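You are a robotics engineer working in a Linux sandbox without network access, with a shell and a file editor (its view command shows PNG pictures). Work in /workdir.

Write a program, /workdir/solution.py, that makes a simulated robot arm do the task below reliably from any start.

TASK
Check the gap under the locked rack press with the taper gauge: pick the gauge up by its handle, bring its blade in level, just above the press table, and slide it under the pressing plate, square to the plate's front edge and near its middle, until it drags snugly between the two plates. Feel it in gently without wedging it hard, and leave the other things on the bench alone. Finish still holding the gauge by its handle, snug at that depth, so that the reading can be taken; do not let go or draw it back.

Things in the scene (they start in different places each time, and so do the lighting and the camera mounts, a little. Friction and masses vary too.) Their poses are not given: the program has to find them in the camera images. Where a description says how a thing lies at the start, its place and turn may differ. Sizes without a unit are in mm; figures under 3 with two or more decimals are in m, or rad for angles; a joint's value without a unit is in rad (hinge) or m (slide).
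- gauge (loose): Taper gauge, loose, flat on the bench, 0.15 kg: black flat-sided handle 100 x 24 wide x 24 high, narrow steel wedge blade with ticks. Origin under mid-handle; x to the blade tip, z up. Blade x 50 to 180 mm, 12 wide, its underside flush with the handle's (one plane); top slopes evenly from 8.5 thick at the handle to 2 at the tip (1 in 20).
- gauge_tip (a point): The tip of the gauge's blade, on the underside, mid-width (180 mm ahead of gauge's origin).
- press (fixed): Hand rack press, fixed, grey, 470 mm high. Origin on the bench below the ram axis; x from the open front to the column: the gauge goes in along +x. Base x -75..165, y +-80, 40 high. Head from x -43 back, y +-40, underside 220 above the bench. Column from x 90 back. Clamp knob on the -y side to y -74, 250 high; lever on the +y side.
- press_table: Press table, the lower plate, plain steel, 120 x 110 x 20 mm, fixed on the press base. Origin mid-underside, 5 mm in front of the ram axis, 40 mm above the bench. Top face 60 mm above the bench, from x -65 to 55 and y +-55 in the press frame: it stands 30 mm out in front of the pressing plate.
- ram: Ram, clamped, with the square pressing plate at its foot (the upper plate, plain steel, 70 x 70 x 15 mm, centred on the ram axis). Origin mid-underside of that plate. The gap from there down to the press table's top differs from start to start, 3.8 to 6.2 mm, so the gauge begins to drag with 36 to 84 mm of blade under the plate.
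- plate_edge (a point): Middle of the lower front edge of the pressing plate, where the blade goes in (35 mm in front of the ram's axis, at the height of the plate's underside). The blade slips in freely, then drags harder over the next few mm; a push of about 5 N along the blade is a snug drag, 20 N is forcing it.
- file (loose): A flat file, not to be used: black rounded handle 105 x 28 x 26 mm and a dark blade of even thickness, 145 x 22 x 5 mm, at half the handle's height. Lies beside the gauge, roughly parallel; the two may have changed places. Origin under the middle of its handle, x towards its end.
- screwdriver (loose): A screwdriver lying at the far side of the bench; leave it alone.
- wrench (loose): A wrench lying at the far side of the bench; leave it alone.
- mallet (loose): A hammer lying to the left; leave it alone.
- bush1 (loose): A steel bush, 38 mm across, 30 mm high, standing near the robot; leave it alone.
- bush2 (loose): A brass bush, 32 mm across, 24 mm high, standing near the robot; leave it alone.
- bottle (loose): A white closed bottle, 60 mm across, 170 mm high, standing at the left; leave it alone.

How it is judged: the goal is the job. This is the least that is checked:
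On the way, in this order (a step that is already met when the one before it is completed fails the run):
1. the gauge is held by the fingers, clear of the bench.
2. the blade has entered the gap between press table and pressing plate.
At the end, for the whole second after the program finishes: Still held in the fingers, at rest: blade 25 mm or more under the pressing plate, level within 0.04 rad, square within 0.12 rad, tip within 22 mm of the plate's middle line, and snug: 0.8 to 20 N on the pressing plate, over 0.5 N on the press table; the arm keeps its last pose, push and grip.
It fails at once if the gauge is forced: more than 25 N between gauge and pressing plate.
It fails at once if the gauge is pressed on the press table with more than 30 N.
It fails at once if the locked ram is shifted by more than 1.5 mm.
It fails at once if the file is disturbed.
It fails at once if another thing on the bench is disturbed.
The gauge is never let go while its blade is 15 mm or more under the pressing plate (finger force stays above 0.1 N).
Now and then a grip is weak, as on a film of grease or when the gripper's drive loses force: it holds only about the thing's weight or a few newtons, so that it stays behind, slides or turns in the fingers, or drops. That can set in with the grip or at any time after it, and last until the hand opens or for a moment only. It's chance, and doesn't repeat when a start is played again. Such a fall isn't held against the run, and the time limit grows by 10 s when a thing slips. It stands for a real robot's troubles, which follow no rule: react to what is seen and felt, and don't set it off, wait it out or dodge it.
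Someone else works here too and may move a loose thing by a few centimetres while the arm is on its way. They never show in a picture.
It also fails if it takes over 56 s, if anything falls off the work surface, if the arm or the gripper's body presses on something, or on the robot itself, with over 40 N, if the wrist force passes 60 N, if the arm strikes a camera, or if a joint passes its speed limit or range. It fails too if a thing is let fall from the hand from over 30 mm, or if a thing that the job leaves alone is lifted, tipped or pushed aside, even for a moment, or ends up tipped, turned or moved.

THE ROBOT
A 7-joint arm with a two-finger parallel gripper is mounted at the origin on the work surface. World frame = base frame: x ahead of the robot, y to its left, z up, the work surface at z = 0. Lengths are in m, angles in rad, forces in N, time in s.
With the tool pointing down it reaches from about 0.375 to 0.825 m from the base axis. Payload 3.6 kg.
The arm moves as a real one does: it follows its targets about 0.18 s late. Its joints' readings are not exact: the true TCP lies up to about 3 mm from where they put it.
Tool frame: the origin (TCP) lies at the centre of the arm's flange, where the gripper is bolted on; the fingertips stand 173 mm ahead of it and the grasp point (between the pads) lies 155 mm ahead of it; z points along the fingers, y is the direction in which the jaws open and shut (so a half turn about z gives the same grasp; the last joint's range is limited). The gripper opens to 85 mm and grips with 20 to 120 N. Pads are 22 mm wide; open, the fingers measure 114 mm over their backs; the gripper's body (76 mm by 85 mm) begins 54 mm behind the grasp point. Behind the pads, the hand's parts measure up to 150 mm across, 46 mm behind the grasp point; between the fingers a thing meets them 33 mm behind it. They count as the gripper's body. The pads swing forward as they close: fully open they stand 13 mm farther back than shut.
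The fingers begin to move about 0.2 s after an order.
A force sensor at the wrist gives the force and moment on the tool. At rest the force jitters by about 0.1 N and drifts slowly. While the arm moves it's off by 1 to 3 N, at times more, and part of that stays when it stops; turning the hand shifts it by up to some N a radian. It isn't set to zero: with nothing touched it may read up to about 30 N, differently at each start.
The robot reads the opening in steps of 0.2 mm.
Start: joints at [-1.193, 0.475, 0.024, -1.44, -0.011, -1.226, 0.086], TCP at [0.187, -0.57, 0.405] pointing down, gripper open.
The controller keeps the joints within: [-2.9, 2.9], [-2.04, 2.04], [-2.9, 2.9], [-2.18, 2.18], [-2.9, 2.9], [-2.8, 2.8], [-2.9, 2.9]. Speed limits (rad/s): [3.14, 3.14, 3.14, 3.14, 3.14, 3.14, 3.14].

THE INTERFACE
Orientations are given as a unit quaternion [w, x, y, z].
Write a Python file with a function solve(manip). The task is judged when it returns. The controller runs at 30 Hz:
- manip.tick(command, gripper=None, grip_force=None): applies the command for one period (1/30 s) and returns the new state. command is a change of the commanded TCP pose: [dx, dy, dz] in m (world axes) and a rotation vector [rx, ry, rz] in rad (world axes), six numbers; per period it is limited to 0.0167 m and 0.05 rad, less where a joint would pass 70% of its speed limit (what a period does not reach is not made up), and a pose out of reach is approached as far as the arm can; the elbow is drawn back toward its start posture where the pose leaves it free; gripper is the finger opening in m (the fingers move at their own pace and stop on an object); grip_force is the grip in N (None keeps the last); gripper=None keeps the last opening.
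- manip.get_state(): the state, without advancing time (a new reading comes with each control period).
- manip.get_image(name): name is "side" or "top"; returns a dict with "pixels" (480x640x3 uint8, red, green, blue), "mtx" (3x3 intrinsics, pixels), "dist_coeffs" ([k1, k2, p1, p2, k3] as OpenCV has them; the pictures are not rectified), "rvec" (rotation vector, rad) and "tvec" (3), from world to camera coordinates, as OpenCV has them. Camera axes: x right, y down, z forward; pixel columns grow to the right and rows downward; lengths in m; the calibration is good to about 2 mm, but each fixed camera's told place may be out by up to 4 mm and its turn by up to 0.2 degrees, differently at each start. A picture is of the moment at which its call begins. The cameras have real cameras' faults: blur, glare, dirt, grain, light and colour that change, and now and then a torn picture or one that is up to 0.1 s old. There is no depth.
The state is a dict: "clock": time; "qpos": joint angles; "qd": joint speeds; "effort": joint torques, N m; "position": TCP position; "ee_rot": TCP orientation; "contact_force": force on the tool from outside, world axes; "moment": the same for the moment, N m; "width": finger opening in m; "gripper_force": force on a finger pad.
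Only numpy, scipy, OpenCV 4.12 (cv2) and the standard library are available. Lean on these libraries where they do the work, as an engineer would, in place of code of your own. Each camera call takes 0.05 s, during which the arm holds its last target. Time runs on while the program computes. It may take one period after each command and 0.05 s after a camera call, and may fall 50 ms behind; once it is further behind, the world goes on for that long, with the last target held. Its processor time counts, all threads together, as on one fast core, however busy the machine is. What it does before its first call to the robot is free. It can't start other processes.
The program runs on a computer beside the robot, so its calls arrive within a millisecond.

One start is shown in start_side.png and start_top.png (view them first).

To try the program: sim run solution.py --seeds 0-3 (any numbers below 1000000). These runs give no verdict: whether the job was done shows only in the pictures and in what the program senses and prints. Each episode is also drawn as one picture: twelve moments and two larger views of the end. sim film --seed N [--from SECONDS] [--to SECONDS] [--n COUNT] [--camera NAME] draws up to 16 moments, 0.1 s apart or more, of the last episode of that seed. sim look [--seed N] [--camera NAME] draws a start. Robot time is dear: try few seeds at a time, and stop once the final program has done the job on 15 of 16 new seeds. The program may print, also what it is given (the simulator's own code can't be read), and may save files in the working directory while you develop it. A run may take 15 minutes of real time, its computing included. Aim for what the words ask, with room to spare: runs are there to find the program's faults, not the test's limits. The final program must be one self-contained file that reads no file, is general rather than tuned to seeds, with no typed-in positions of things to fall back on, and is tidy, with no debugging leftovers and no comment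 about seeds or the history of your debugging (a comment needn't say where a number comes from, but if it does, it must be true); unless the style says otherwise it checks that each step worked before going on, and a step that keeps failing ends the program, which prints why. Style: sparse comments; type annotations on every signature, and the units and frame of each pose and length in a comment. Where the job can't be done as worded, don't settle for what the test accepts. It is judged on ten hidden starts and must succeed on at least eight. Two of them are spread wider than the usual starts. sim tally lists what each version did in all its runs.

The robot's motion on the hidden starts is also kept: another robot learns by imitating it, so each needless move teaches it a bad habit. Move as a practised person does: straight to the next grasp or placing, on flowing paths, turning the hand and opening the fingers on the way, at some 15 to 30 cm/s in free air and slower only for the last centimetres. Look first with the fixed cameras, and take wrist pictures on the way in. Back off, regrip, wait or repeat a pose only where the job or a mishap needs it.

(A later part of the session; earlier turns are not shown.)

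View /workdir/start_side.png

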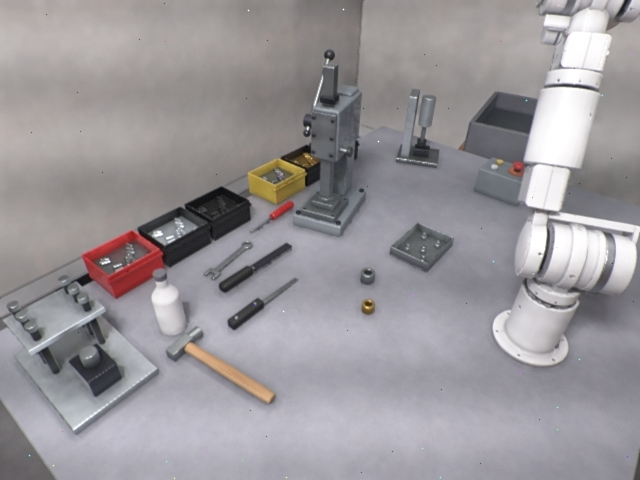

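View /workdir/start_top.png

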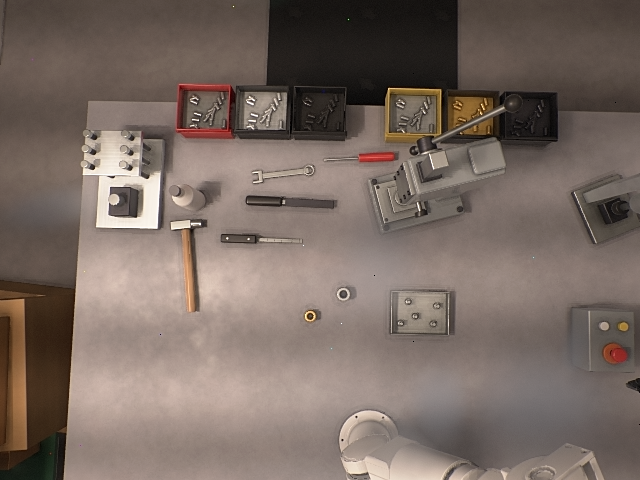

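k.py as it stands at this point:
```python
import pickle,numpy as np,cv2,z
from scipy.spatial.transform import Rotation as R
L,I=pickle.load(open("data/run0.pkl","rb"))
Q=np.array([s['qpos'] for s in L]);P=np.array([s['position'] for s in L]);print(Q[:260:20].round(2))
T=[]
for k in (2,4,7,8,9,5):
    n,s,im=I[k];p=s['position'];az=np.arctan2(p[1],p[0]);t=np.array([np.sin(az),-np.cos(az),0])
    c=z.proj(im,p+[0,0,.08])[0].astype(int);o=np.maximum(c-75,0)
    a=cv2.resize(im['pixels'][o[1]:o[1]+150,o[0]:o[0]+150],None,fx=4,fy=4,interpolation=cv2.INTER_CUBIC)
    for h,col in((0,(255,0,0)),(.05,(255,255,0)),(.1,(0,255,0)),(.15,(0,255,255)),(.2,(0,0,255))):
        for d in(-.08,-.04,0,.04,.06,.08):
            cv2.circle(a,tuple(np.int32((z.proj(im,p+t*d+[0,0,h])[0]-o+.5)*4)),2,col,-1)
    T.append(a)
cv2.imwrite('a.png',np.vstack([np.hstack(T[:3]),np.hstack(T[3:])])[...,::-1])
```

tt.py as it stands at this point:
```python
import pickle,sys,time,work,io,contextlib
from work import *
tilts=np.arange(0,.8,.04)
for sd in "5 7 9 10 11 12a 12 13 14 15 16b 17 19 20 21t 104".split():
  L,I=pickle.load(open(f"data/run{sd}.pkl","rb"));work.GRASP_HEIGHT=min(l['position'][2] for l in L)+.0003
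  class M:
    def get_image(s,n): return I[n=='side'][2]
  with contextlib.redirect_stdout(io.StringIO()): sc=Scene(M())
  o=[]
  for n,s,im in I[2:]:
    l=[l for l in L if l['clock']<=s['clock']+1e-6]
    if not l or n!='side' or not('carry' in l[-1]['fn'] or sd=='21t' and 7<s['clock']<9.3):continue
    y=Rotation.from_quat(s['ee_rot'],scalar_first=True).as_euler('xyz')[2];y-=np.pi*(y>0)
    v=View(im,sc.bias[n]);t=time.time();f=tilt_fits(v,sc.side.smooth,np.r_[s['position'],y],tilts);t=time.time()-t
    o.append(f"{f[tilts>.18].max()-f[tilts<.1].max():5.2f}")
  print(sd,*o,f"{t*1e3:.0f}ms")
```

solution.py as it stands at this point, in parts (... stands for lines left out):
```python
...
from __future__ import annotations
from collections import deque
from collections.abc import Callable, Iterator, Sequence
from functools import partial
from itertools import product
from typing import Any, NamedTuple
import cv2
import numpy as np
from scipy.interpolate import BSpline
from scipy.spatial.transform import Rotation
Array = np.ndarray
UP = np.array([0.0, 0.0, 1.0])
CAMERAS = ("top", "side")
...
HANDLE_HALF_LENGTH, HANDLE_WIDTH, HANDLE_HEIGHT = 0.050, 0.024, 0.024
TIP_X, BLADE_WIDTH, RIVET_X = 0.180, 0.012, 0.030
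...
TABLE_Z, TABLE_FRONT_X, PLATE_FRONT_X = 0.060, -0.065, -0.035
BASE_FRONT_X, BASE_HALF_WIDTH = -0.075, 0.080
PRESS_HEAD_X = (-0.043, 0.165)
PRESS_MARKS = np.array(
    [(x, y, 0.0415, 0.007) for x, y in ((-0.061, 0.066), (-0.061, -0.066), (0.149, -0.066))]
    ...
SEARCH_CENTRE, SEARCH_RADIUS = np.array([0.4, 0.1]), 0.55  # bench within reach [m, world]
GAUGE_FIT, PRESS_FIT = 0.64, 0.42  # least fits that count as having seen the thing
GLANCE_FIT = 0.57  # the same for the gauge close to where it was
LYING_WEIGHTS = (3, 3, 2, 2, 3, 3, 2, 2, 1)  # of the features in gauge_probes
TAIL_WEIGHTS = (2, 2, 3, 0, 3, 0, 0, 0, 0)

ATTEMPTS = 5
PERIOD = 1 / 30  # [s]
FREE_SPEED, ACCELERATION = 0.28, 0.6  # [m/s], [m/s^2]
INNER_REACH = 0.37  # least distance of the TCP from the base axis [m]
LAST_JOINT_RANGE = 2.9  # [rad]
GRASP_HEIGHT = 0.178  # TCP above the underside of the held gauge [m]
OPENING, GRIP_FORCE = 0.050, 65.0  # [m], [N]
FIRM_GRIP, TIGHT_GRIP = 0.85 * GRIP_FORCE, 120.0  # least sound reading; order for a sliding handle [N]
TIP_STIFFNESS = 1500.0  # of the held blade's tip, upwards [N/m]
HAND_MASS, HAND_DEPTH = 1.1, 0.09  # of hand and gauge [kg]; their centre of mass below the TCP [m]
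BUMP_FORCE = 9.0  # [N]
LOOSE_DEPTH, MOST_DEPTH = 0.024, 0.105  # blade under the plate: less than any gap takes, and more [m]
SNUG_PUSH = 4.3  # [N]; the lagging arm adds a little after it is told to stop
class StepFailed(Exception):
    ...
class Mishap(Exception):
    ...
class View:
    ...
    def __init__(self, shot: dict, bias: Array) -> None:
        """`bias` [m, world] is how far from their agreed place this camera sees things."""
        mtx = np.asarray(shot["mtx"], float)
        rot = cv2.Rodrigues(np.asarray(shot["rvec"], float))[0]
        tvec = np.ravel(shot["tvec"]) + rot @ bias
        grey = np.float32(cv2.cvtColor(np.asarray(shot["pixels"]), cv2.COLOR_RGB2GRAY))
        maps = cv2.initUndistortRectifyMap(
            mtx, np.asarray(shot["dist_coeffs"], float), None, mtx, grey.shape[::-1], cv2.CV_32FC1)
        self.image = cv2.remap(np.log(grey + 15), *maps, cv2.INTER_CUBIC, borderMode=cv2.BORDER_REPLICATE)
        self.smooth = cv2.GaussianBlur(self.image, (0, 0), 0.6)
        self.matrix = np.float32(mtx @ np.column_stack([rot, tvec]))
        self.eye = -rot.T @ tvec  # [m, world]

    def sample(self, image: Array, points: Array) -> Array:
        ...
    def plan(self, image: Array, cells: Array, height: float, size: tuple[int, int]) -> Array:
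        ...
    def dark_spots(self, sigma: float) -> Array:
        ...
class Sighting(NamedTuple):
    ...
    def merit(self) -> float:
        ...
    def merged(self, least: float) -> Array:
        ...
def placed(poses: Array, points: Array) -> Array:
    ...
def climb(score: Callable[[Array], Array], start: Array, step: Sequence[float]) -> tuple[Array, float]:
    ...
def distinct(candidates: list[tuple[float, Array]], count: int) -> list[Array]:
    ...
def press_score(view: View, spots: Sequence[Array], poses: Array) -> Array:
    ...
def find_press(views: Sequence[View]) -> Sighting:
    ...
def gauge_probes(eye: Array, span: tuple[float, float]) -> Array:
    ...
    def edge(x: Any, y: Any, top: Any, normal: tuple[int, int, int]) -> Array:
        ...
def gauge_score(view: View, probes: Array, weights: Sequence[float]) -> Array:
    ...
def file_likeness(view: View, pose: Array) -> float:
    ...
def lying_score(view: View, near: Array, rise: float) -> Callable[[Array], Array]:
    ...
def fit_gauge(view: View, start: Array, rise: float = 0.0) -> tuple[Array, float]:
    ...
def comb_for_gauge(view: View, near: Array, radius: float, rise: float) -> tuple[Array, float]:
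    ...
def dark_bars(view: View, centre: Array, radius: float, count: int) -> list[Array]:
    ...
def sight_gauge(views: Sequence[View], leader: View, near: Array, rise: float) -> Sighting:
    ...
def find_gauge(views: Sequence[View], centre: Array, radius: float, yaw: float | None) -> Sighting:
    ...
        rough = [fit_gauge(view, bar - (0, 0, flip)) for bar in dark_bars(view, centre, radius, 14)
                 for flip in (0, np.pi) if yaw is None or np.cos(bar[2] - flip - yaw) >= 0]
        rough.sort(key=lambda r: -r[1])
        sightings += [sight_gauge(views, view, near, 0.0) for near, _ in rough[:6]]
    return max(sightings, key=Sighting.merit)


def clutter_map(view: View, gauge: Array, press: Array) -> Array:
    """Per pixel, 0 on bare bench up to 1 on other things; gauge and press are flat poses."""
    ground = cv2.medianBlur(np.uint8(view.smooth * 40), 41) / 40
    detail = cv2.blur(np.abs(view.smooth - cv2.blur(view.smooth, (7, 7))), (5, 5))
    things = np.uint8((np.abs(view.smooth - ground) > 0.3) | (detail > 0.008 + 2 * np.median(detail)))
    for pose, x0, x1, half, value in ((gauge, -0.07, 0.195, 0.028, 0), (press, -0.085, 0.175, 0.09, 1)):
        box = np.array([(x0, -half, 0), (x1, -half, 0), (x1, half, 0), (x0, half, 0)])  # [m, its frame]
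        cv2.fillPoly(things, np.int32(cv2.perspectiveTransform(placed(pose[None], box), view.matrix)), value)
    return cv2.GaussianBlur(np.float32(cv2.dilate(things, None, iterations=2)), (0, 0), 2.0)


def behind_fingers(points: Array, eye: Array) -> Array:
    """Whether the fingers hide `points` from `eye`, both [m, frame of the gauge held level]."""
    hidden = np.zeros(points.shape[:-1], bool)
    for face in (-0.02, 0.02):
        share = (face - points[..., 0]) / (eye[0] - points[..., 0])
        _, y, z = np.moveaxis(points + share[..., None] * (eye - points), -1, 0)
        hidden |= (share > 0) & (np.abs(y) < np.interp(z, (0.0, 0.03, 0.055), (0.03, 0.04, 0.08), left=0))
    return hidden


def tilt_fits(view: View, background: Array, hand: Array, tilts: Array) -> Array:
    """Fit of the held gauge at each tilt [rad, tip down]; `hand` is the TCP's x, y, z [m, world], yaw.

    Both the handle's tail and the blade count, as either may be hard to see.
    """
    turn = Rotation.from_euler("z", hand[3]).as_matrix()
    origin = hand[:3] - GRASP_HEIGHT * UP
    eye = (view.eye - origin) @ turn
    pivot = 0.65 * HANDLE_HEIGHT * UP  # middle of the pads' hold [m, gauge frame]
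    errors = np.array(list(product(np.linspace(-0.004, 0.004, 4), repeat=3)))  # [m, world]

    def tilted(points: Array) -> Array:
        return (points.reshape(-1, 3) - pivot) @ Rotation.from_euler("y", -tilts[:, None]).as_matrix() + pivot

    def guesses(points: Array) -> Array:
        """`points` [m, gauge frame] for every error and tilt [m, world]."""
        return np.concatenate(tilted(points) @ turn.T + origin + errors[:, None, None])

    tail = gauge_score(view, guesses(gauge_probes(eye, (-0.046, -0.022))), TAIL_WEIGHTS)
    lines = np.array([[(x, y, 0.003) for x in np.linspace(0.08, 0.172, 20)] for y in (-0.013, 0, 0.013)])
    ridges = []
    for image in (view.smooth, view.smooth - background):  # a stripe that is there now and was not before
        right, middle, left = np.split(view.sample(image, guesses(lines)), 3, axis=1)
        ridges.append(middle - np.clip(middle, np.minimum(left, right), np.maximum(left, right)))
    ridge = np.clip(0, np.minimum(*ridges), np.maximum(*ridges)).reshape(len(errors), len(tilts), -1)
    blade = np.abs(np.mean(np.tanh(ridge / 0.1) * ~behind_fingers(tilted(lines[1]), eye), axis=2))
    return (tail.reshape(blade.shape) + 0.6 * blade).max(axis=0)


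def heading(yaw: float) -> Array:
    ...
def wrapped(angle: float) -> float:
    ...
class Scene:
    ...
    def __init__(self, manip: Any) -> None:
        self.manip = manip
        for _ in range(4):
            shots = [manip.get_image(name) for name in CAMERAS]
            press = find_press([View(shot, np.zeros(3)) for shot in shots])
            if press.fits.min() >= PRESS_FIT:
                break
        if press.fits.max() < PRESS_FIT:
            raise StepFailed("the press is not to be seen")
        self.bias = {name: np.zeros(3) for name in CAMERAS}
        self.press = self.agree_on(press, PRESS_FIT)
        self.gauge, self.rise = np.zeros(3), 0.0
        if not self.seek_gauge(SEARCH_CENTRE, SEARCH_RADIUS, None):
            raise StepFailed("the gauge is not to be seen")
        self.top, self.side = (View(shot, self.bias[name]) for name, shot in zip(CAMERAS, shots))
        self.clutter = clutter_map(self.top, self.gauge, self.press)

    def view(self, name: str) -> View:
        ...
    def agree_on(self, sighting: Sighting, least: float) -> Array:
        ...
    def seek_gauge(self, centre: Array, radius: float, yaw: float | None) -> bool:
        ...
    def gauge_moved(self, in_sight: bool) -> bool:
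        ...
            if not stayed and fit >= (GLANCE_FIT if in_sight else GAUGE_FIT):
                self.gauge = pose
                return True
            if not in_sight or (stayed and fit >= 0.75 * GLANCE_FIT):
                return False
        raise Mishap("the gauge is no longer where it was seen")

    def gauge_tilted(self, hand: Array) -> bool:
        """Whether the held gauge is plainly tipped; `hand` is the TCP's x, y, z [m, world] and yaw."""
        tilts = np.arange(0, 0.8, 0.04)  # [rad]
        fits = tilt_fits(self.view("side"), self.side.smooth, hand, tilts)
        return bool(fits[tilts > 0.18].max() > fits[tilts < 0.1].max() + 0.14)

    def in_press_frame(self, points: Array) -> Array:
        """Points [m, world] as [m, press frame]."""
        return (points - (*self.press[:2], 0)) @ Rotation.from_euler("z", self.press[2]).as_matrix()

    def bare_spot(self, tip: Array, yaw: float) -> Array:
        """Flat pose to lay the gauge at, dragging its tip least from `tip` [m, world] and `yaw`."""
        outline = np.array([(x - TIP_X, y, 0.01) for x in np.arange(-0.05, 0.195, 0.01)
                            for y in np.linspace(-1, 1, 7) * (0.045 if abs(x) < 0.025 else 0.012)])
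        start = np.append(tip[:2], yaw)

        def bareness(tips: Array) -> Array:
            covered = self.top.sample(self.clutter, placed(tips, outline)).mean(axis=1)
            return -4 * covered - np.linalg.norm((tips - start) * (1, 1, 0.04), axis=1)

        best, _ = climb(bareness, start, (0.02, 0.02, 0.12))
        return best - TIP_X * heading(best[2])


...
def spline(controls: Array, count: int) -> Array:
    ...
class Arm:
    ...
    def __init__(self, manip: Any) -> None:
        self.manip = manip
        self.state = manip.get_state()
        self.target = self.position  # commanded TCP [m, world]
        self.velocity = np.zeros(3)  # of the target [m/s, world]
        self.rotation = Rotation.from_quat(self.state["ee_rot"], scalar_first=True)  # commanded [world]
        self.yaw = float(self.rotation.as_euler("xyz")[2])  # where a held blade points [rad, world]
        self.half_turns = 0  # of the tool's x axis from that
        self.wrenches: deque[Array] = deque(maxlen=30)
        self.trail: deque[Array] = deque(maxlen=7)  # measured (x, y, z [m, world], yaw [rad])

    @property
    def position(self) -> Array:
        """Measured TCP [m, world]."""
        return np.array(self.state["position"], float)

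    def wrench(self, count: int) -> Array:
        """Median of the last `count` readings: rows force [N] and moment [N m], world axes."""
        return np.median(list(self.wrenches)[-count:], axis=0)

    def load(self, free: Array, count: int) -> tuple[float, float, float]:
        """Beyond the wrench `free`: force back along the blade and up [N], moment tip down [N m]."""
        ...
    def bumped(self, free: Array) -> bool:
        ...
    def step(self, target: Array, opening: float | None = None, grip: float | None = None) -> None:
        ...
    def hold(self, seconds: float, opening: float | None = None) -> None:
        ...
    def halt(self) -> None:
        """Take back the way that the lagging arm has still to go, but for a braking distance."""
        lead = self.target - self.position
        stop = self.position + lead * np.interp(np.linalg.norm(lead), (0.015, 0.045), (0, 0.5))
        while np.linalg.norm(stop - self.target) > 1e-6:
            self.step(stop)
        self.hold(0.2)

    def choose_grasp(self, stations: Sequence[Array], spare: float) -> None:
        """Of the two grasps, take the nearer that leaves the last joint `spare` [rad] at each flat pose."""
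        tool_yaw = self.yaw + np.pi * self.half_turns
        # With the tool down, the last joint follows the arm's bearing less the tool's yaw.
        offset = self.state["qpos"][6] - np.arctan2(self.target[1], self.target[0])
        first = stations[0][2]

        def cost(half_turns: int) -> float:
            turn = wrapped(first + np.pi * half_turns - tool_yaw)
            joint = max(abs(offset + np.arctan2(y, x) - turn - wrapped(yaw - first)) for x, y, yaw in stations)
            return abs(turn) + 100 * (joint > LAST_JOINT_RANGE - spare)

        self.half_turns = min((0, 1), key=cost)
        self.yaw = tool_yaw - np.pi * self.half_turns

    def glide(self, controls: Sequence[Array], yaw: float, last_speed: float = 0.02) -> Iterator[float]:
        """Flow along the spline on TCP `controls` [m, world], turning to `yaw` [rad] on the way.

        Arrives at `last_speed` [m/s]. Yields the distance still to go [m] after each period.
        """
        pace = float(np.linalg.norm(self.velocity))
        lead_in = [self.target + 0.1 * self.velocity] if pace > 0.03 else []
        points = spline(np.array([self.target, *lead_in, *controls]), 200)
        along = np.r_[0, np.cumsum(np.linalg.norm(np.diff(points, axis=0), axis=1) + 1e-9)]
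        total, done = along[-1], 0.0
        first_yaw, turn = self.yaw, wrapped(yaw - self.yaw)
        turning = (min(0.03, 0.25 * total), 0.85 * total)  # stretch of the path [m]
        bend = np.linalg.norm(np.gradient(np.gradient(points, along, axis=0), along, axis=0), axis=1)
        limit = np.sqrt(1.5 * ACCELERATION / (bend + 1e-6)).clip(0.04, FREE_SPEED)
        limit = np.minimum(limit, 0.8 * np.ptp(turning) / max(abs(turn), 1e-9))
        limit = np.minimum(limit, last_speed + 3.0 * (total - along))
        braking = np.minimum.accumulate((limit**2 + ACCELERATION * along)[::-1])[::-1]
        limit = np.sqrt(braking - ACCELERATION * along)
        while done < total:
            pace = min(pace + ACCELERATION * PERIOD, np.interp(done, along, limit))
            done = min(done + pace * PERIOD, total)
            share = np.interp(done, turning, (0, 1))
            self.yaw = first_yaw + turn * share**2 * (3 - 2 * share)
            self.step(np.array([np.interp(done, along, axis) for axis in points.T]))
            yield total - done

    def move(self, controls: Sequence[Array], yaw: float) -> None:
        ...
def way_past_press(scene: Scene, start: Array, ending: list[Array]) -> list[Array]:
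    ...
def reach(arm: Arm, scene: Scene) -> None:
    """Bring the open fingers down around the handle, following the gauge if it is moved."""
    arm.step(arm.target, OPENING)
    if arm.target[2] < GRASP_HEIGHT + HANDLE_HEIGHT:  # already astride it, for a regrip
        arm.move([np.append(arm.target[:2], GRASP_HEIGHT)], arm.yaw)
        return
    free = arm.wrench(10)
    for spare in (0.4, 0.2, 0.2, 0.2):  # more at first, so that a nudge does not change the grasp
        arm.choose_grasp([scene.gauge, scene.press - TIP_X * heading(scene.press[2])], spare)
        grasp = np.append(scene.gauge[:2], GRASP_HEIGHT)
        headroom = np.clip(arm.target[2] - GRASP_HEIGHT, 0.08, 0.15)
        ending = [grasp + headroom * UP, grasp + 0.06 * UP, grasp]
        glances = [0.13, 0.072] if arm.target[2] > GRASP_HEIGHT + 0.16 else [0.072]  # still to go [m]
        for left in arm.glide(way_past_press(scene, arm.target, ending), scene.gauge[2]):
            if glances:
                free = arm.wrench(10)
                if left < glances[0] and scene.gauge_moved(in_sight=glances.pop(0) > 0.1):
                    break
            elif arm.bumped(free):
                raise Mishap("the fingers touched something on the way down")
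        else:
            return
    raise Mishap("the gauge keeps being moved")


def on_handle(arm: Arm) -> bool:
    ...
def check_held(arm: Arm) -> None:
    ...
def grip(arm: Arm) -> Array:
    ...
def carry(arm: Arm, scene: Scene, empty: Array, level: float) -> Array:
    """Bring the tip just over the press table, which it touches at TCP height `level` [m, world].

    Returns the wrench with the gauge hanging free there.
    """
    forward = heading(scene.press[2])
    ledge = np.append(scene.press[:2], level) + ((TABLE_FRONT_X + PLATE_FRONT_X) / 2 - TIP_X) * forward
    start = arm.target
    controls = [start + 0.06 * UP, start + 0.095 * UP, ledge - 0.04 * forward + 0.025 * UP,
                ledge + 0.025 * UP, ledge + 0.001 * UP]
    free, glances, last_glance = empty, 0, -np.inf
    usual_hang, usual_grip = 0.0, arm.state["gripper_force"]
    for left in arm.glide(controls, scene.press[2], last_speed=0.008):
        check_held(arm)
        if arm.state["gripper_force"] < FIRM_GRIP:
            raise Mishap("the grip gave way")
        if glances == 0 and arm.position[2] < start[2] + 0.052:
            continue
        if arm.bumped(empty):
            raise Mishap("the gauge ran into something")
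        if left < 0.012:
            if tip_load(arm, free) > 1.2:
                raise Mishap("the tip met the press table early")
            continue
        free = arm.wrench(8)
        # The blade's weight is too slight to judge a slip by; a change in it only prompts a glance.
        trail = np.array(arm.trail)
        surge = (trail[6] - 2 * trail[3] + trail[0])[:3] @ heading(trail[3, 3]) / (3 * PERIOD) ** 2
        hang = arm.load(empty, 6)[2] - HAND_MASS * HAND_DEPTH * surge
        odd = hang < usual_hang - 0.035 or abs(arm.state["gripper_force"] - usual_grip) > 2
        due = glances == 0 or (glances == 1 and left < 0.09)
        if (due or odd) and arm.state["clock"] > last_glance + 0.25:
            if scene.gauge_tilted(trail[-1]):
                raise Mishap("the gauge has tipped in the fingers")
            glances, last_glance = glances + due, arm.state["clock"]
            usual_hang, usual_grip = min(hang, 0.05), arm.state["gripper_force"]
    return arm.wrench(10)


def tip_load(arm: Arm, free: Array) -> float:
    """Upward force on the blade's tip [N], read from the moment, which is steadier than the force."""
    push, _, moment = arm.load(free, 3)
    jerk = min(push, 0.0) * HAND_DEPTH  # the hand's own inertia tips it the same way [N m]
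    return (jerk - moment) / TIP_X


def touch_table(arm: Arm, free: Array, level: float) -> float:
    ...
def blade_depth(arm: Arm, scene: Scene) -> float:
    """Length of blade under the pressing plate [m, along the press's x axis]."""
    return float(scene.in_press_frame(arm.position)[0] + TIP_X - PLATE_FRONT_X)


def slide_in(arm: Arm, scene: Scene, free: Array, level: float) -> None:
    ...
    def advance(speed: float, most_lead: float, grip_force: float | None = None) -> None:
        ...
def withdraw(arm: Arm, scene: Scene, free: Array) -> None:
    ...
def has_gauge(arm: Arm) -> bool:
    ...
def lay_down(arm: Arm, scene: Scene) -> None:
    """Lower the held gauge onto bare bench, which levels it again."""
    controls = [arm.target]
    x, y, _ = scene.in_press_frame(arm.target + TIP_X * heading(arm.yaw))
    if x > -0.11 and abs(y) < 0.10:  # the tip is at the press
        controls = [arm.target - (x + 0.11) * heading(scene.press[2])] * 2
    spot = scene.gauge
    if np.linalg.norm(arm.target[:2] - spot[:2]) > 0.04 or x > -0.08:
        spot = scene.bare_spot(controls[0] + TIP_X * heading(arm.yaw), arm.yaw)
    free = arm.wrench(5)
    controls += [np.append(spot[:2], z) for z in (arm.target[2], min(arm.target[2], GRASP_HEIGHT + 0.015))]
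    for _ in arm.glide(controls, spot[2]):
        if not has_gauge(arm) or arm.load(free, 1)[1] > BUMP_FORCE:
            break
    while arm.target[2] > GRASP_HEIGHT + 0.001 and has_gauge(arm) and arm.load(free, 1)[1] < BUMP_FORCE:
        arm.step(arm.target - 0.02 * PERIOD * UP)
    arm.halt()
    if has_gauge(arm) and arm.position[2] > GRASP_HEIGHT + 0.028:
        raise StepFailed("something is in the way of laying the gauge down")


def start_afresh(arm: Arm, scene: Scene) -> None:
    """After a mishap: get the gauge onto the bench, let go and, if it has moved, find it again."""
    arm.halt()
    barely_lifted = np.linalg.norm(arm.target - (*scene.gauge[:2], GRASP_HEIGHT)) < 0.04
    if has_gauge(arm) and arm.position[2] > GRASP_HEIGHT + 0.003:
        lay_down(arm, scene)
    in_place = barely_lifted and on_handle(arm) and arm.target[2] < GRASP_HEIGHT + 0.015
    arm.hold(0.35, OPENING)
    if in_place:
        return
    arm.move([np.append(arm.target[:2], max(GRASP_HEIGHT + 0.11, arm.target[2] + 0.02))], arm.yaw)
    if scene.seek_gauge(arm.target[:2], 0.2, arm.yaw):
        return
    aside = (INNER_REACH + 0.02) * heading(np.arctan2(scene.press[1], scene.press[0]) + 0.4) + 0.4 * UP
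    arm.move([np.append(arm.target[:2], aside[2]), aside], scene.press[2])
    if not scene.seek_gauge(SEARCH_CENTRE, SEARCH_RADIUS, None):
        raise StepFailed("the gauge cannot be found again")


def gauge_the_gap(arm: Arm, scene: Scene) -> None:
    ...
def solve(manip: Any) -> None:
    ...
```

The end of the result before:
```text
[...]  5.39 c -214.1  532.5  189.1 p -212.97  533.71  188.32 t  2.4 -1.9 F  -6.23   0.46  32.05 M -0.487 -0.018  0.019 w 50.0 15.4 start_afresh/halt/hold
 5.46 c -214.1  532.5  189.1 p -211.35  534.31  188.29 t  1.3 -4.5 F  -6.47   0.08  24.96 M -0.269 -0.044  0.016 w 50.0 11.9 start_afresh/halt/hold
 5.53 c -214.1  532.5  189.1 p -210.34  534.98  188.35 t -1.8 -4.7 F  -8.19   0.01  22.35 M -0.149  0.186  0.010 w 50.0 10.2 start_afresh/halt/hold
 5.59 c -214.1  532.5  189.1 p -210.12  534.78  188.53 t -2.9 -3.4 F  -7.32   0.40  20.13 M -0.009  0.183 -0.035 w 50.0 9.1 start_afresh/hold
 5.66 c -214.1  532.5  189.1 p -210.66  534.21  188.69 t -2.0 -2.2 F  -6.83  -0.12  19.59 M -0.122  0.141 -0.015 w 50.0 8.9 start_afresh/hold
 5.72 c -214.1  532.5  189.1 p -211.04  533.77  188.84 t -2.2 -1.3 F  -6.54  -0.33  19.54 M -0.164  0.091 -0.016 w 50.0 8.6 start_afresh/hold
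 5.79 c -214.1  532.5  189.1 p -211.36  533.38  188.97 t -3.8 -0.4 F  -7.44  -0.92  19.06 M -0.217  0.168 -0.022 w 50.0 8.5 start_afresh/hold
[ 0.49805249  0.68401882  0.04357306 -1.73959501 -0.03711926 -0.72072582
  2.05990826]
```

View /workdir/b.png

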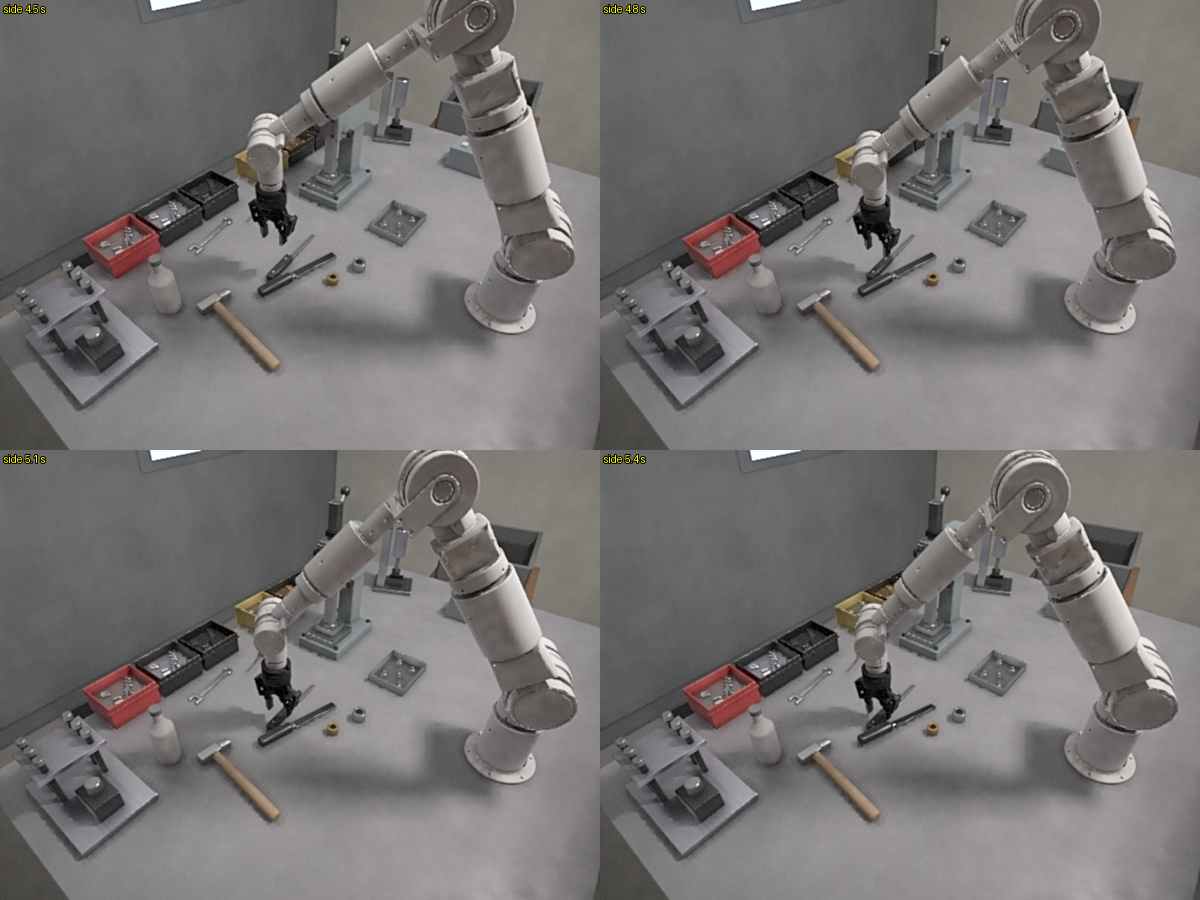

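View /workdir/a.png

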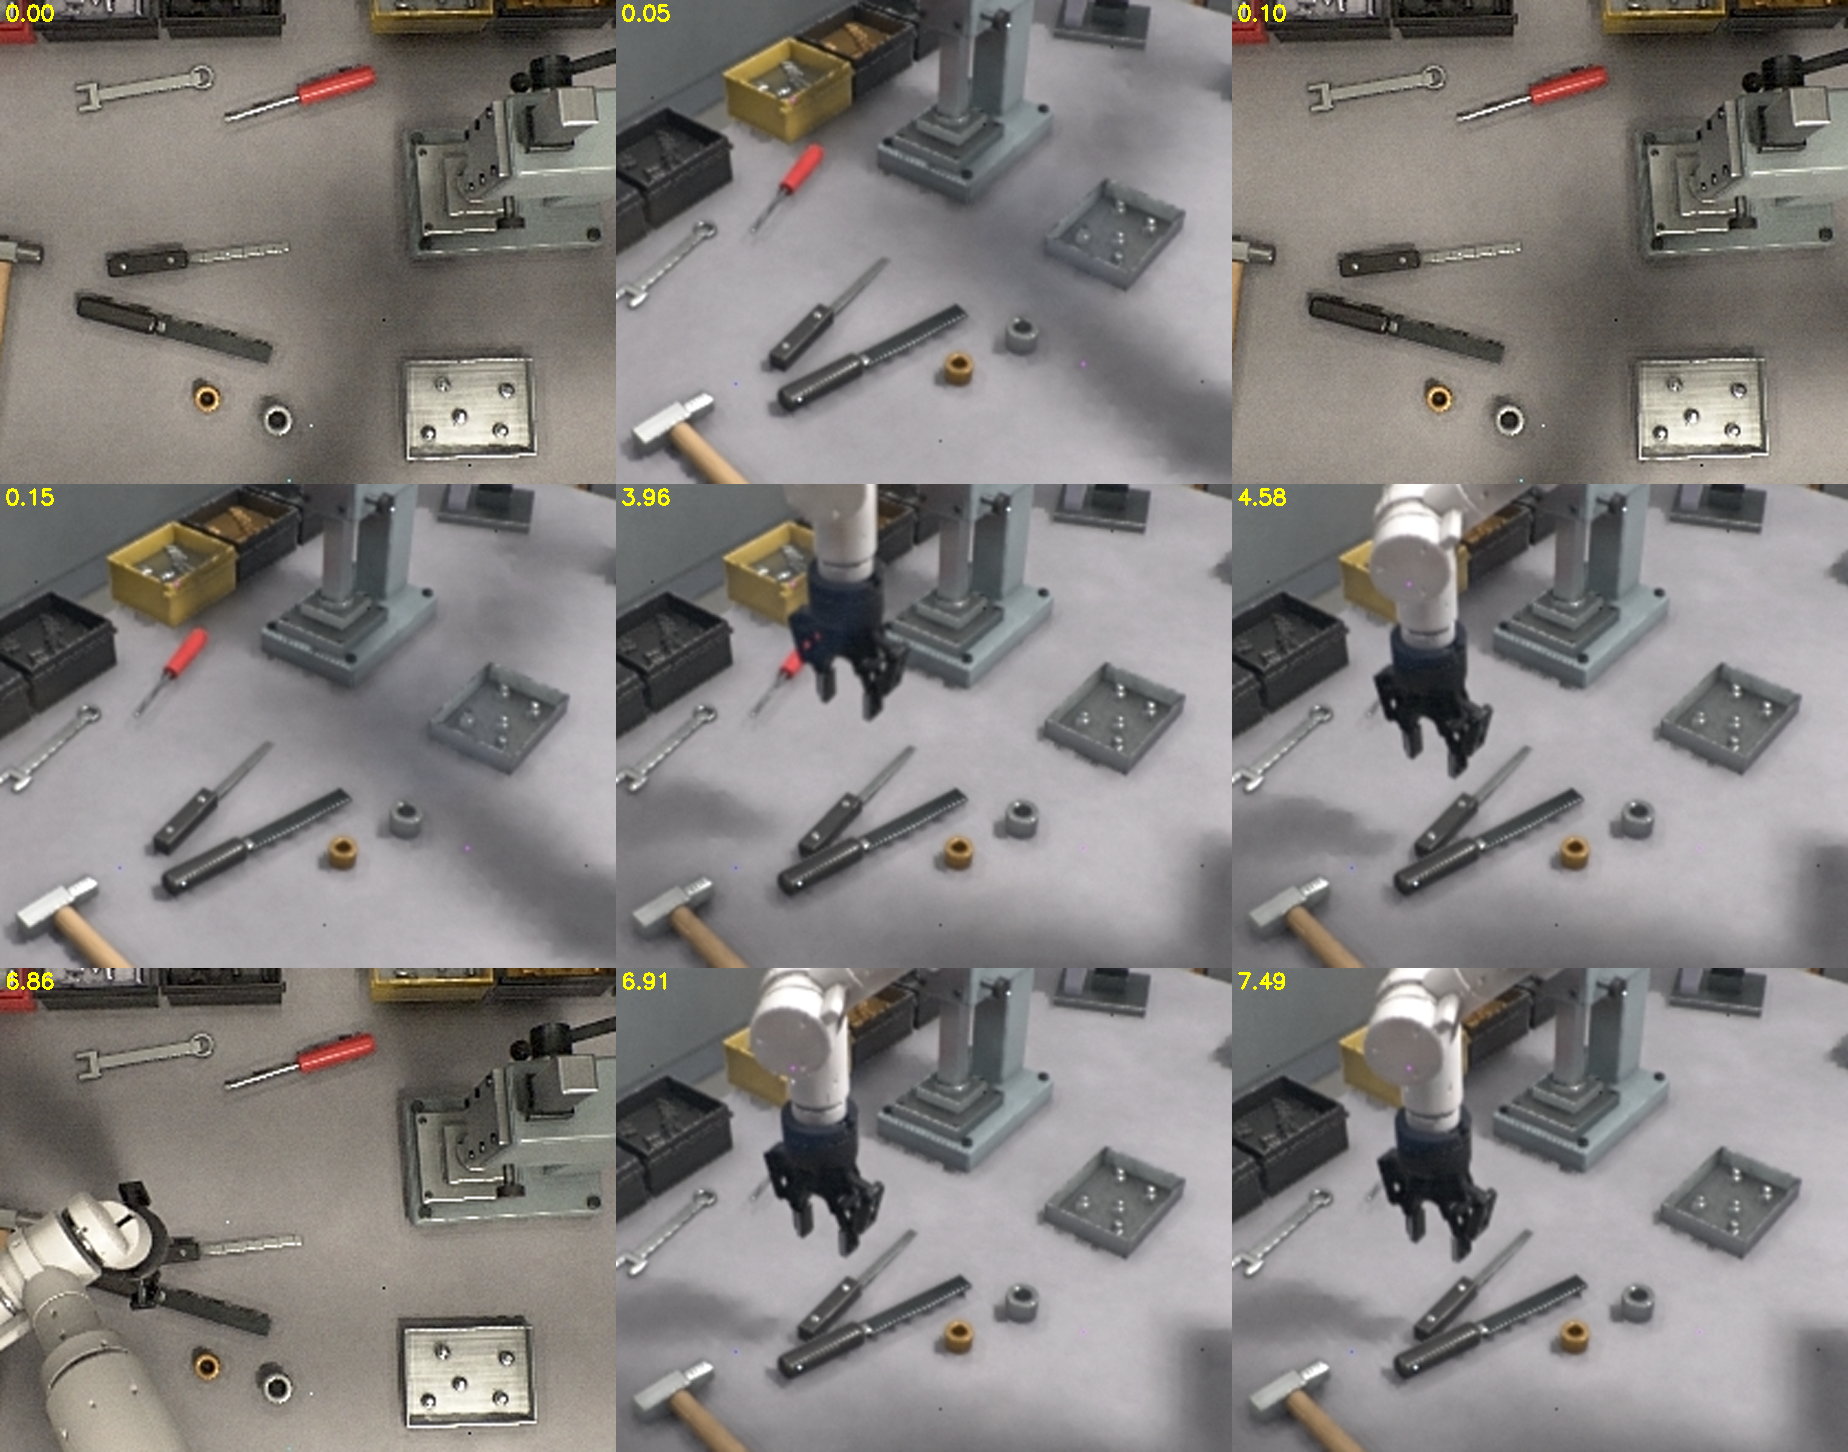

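```bash
cd /workdir; python3 - <<'E'
s=open('work.py').read()
def rep(a,b):
    global s
    assert s.count(a)==1,(a,s.count(a)); s=s.replace(a,b)
a=s.index("def clutter_map");b=s.index("def behind_fingers")
s=s[:a]+'''def room_map(view: View, gauge: Array, press: Array) -> Array:
    """Per pixel of the top view, the signed distance [m] to things other than the gauge (flat poses)."""

    def box(pose: Array, x0: float, x1: float, half_width: float) -> Array:
        """Pixel mask of a rectangle [m, frame of the flat pose]."""
        corners = np.column_stack([(x0, x1, x1, x0), half_width * np.array([-1, -1, 1, 1]), [0.01] * 4])
        pixels = np.int32(np.rint(cv2.perspectiveTransform(placed(pose[None], corners), view.matrix)))
        return cv2.fillPoly(np.zeros(view.image.shape, np.uint8), pixels, 1) > 0

    contrast = np.abs(view.smooth - cv2.medianBlur(np.uint8(view.smooth * 45 + 0.5), 41) / 45)
    detail = cv2.blur(np.abs(view.smooth - cv2.blur(view.smooth, (7, 7))), (5, 5))
    things = (contrast > 0.4) | (detail > 0.008 + 2 * np.median(detail))
    things &= contrast > np.maximum(0.04, 0.3 * cv2.dilate(contrast, None, iterations=4))
    _, labels = cv2.connectedComponents(cv2.morphologyEx(np.uint8(things), cv2.MORPH_CLOSE, None))
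    area = np.bincount(labels.ravel())
    at_gauge = np.bincount(labels.ravel(), box(gauge, -0.08, 0.2, 0.04).ravel()) > 0.8 * area  # with its shadow
    things = (labels > 0) & ((area > 12) & ~at_gauge)[labels] & ~box(gauge, -0.056, 0.186, 0.018)
    things |= box(press, BASE_FRONT_X, PRESS_HEAD_X[1], BASE_HALF_WIDTH)
    outside, inside = (cv2.distanceTransform(np.uint8(mask), cv2.DIST_L2, 5) for mask in (~things, things))
    return (outside - inside) * np.float32(view.eye[2] / view.focal_length)


'''+s[b:]
rep("        self.eye = ","        self.focal_length = mtx[0, 0]  # [pixels]\n        self.eye = ")
rep("self.clutter = clutter_map(","self.room = room_map(")
rep("from scipy.spatial.transform import Rotation\n","from scipy.spatial.transform import Rotation\nfrom scipy.special import ndtr\n")
rep('''            covered = self.top.sample(self.clutter, placed(tips, outline)).mean(axis=1)
''','''            room = self.top.sample(self.room, placed(tips, outline))
            covered = np.interp(room, (0.005, 0.025), (1, 0)).mean(axis=1)
''')
rep("0.045 if abs(x) < 0.025 else","0.04 if abs(x) < 0.035 else")
rep('''    def bare_spot(''','''    def plan_grasp(self) -> tuple[float, float, float]:
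        """Grasp x, y [m, gauge frame] and opening [m] least likely to touch the handle or a neighbour."""
        plans = np.array(list(product(np.arange(-0.015, 0.021, 0.005), np.linspace(-0.006, 0.006, 13),
                                      np.linspace(0.038, OPENING, 5))))
        x, y, opening = plans.T[:, :, None]
        along, side = np.array(list(product((-1, 0, 1), (-1, 1)))).T
        backs = np.stack(np.broadcast_arrays(
            x + along * PAD_WIDTH / 2, y + side * (opening / 2 + FINGER_THICKNESS), 0.015), axis=-1)
        outer = self.top.sample(self.room, placed(self.gauge[None], backs.reshape(-1, 3)).reshape(backs.shape))
        inner = (opening - HANDLE_WIDTH) / 2 + side * y
        risk = sum(ndtr(-gaps.reshape(-1, 3, 2).min(axis=1) / AIM_ERROR).sum(axis=1) for gaps in (outer, inner))
        best = np.argmin(risk + 0.2 * np.abs(plans - (0, 0, OPENING)).sum(axis=1))
        print("grasp", (plans[best] * 1e3).round(), "room", round(outer[best].min() * 1e3))  #DBG
        return tuple(plans[best])

    def bare_spot(''')
rep("OPENING, GRIP_FORCE =","PAD_WIDTH, FINGER_THICKNESS = 0.022, 0.0145  # [m]\nAIM_ERROR = 0.0033  # standard deviation assumed for cameras and arm together [m]\nOPENING, GRIP_FORCE =")
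rep('''        self.wrenches: deque''','''        self.hold_x, self.opening = 0.0, OPENING  # of the grasp [m, gauge frame], and to go with it [m]
        self.wrenches: deque''')
rep('''    def wrench(self''','''    @property
    def overhang(self) -> float:
        """How far the held gauge's tip lies ahead of the TCP [m, along the blade]."""
        return TIP_X - self.hold_x

    def wrench(self''')
rep("    arm.step(arm.target, OPENING)\n","    arm.step(arm.target, arm.opening)\n")
rep('''        grasp = np.append(scene.gauge[:2], GRASP_HEIGHT)
''','''        arm.hold_x, aside, arm.opening = scene.plan_grasp()
        grasp = np.float64(placed(scene.gauge[None], np.array([[arm.hold_x, aside, GRASP_HEIGHT]]))[0, 0])
''')
rep("arm.target, ending), scene.gauge[2]):","arm.target, ending), scene.gauge[2], opening=arm.opening):")
rep("yaw: float, last_speed: float = 0.02) -> Iterator[float]:","yaw: float, last_speed: float = 0.02,\n              opening: float | None = None) -> Iterator[float]:")
rep("Arrives at `last_speed` [m/s]. Yields the distance still to go [m] after each period.","Arrives at `last_speed` [m/s] and `opening` [m]. Yields the distance still to go [m] each period.")
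rep("for axis in points.T]))","for axis in points.T]), opening)")
rep("/ 2 - TIP_X) * forward","/ 2 - arm.overhang) * forward")
rep("(jerk - moment) / TIP_X","(jerk - moment) / arm.overhang")
rep("[0] + TIP_X - PLATE","[0] + arm.overhang - PLATE")
rep("arm.target + TIP_X * heading","arm.target + arm.overhang * heading")
rep("controls[0] + TIP_X * heading(arm.yaw), arm.yaw)","controls[0] + arm.overhang * heading(arm.yaw), arm.yaw)\n        spot += arm.hold_x * heading(spot[2])")
rep("    spot = scene.gauge\n","    spot = arm.pick_up\n")
rep("        headroom = np.clip","        arm.pick_up = np.append(grasp[:2], scene.gauge[2])\n        headroom = np.clip")
rep('''        self.wrenches: deque''','''        self.pick_up = np.zeros(3)  # TCP x, y [m, world] and yaw [rad] of the grasp
        self.wrenches: deque''')
rep("(*scene.gauge[:2], GRASP_HEIGHT)) < 0.04","(*arm.pick_up[:2], GRASP_HEIGHT)) < 0.04")
rep("arm.hold(0.35, OPENING)","arm.hold(0.35, arm.opening)")
# tilt check with an off-centre hold
rep("scene.gauge_tilted(trail[-1])","scene.gauge_tilted(trail[-1], arm.hold_x)")
rep('''def gauge_tilted(self, hand: Array) -> bool:
        """Whether the held gauge is plainly tipped; `hand` is the TCP's x, y, z [m, world] and yaw."""''','''def gauge_tilted(self, hand: Array, hold_x: float) -> bool:
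        """Whether the gauge, held at `hold_x` [m, its frame] by `hand` (see tilt_fits), is plainly tipped."""''')
rep("self.side.smooth, hand, tilts)","self.side.smooth, hand, hold_x, tilts)")
rep("hand: Array, tilts: Array)","hand: Array, hold_x: float, tilts: Array)")
rep("    Both the handle's tail and the blade count, as either may be hard to see.","    It is held at `hold_x` [m, gauge frame]. Both tail and blade count, as either may be hard to see.")
rep("# middle of the pads' hold [m, gauge frame]","# middle of the pads' hold above the gauge's underside [m]")
rep('''        return (points.reshape(-1, 3) - pivot) @ Rotation.from_euler("y", -tilts[:, None]).as_matrix() + pivot
''','''        """`points` [m, gauge frame] for every tilt [m, level frame with its origin under the TCP]."""
        levers = points.reshape(-1, 3) - (hold_x, 0, 0) - pivot
        return levers @ Rotation.from_euler("y", -tilts[:, None]).as_matrix() + pivot
''')
rep("both [m, frame of the gauge held level].","both [m, level gauge's axes, origin under the TCP].")
s=s.replace("choose_grasp","choose_turn")
open('work.py','w').write(s)
E
sed -i "s/y\],tilts)/y],0.,tilts)/" tt.py; python3 tt.py | tail -3; cat > tr.py <<'E'
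import pickle,io,contextlib,time
from work import *
T=[]
for sd in "302 0 1 2 3 4 5 6 7 8 9 10 11 12 13 14 15 16 17 18 19 20 21 104 200".split():
    L,I=pickle.load(open(f"data/run{sd}.pkl","rb"))
    class M:
        def get_image(s,n): return I[n=='side'][2]
    with contextlib.redirect_stdout(io.StringIO()): sc=Scene(M())
    if sd=='302': sc.gauge+=(-.031,-.014,0)
    print(sd,end=' ');t=time.time();x,y,o=sc.plan_grasp();t=time.time()-t
    a=np.repeat(np.exp(sc.top.image)[...,None],3,2)-15;a[sc.room<0]=a[sc.room<0]*.6+(100,0,0);a=np.uint8(a.clip(0,255))
    pr=lambda P:cv2.perspectiveTransform(placed(sc.gauge[None],np.array(P)),sc.top.matrix)[0]
    c=(pr([[.06,0,0]])[0]-(72,60)).astype(int);a=cv2.resize(a[c[1]:c[1]+120,c[0]:c[0]+144],None,fx=2.5,fy=2.5)
    for s in -1,1: cv2.polylines(a,[np.int32((pr([[x+u*.011,y+s*(o/2+v*.0145),.015] for u,v in((-1,0),(1,0),(1,1),(-1,1))])-c+.5)*2.5)],True,(0,255,0))
    T.append(a)
print(t);cv2.imwrite('b.png',np.vstack([np.hstack(T[i:i+5]) for i in range(0,25,5)])[...,::-1])
E
python3 tr.py | paste - - -
```

View /workdir/b.png

```text
20 -0.54 -0.46 7ms
21t -0.10  0.17  0.42  0.36 -0.29 -0.49 -0.61 -0.65 8ms
104 -0.08 -0.08 -0.50 7ms
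302 grasp [20.  6. 47.] room 5	0 grasp [ 0.  0. 50.] room 94	1 grasp [ 0.  0. 50.] room 56
2 grasp [ 0.  0. 50.] room 52	3 grasp [ 0.  0. 50.] room 43	4 grasp [ 0.  0. 50.] room 25
5 grasp [ 0.  0. 50.] room 74	6 grasp [ 0.  0. 50.] room 40	7 grasp [ 0.  0. 50.] room 49
8 grasp [ 0.  0. 50.] room 35	9 grasp [ 0.  0. 50.] room 26	10 grasp [ 0.  0. 50.] room 98
11 grasp [-15.  -3.  47.] room 5	12 grasp [ 0.  0. 50.] room 82	13 grasp [ 0.  0. 50.] room 77
14 grasp [ 0.  0. 50.] room 23	15 grasp [ 0.  0. 50.] room 74	16 grasp [ 0.  0. 50.] room 39
17 grasp [ 5.  5. 50.] room 7	18 grasp [ 0.  0. 50.] room 49	19 grasp [ 0.  0. 50.] room 32
20 grasp [ 0.  0. 50.] room 66	21 grasp [ 0.  0. 50.] room 16	104 grasp [ 0.  0. 50.] room 47
200 grasp [ 0.  0. 50.] room 78	0.0009279251098632812
```

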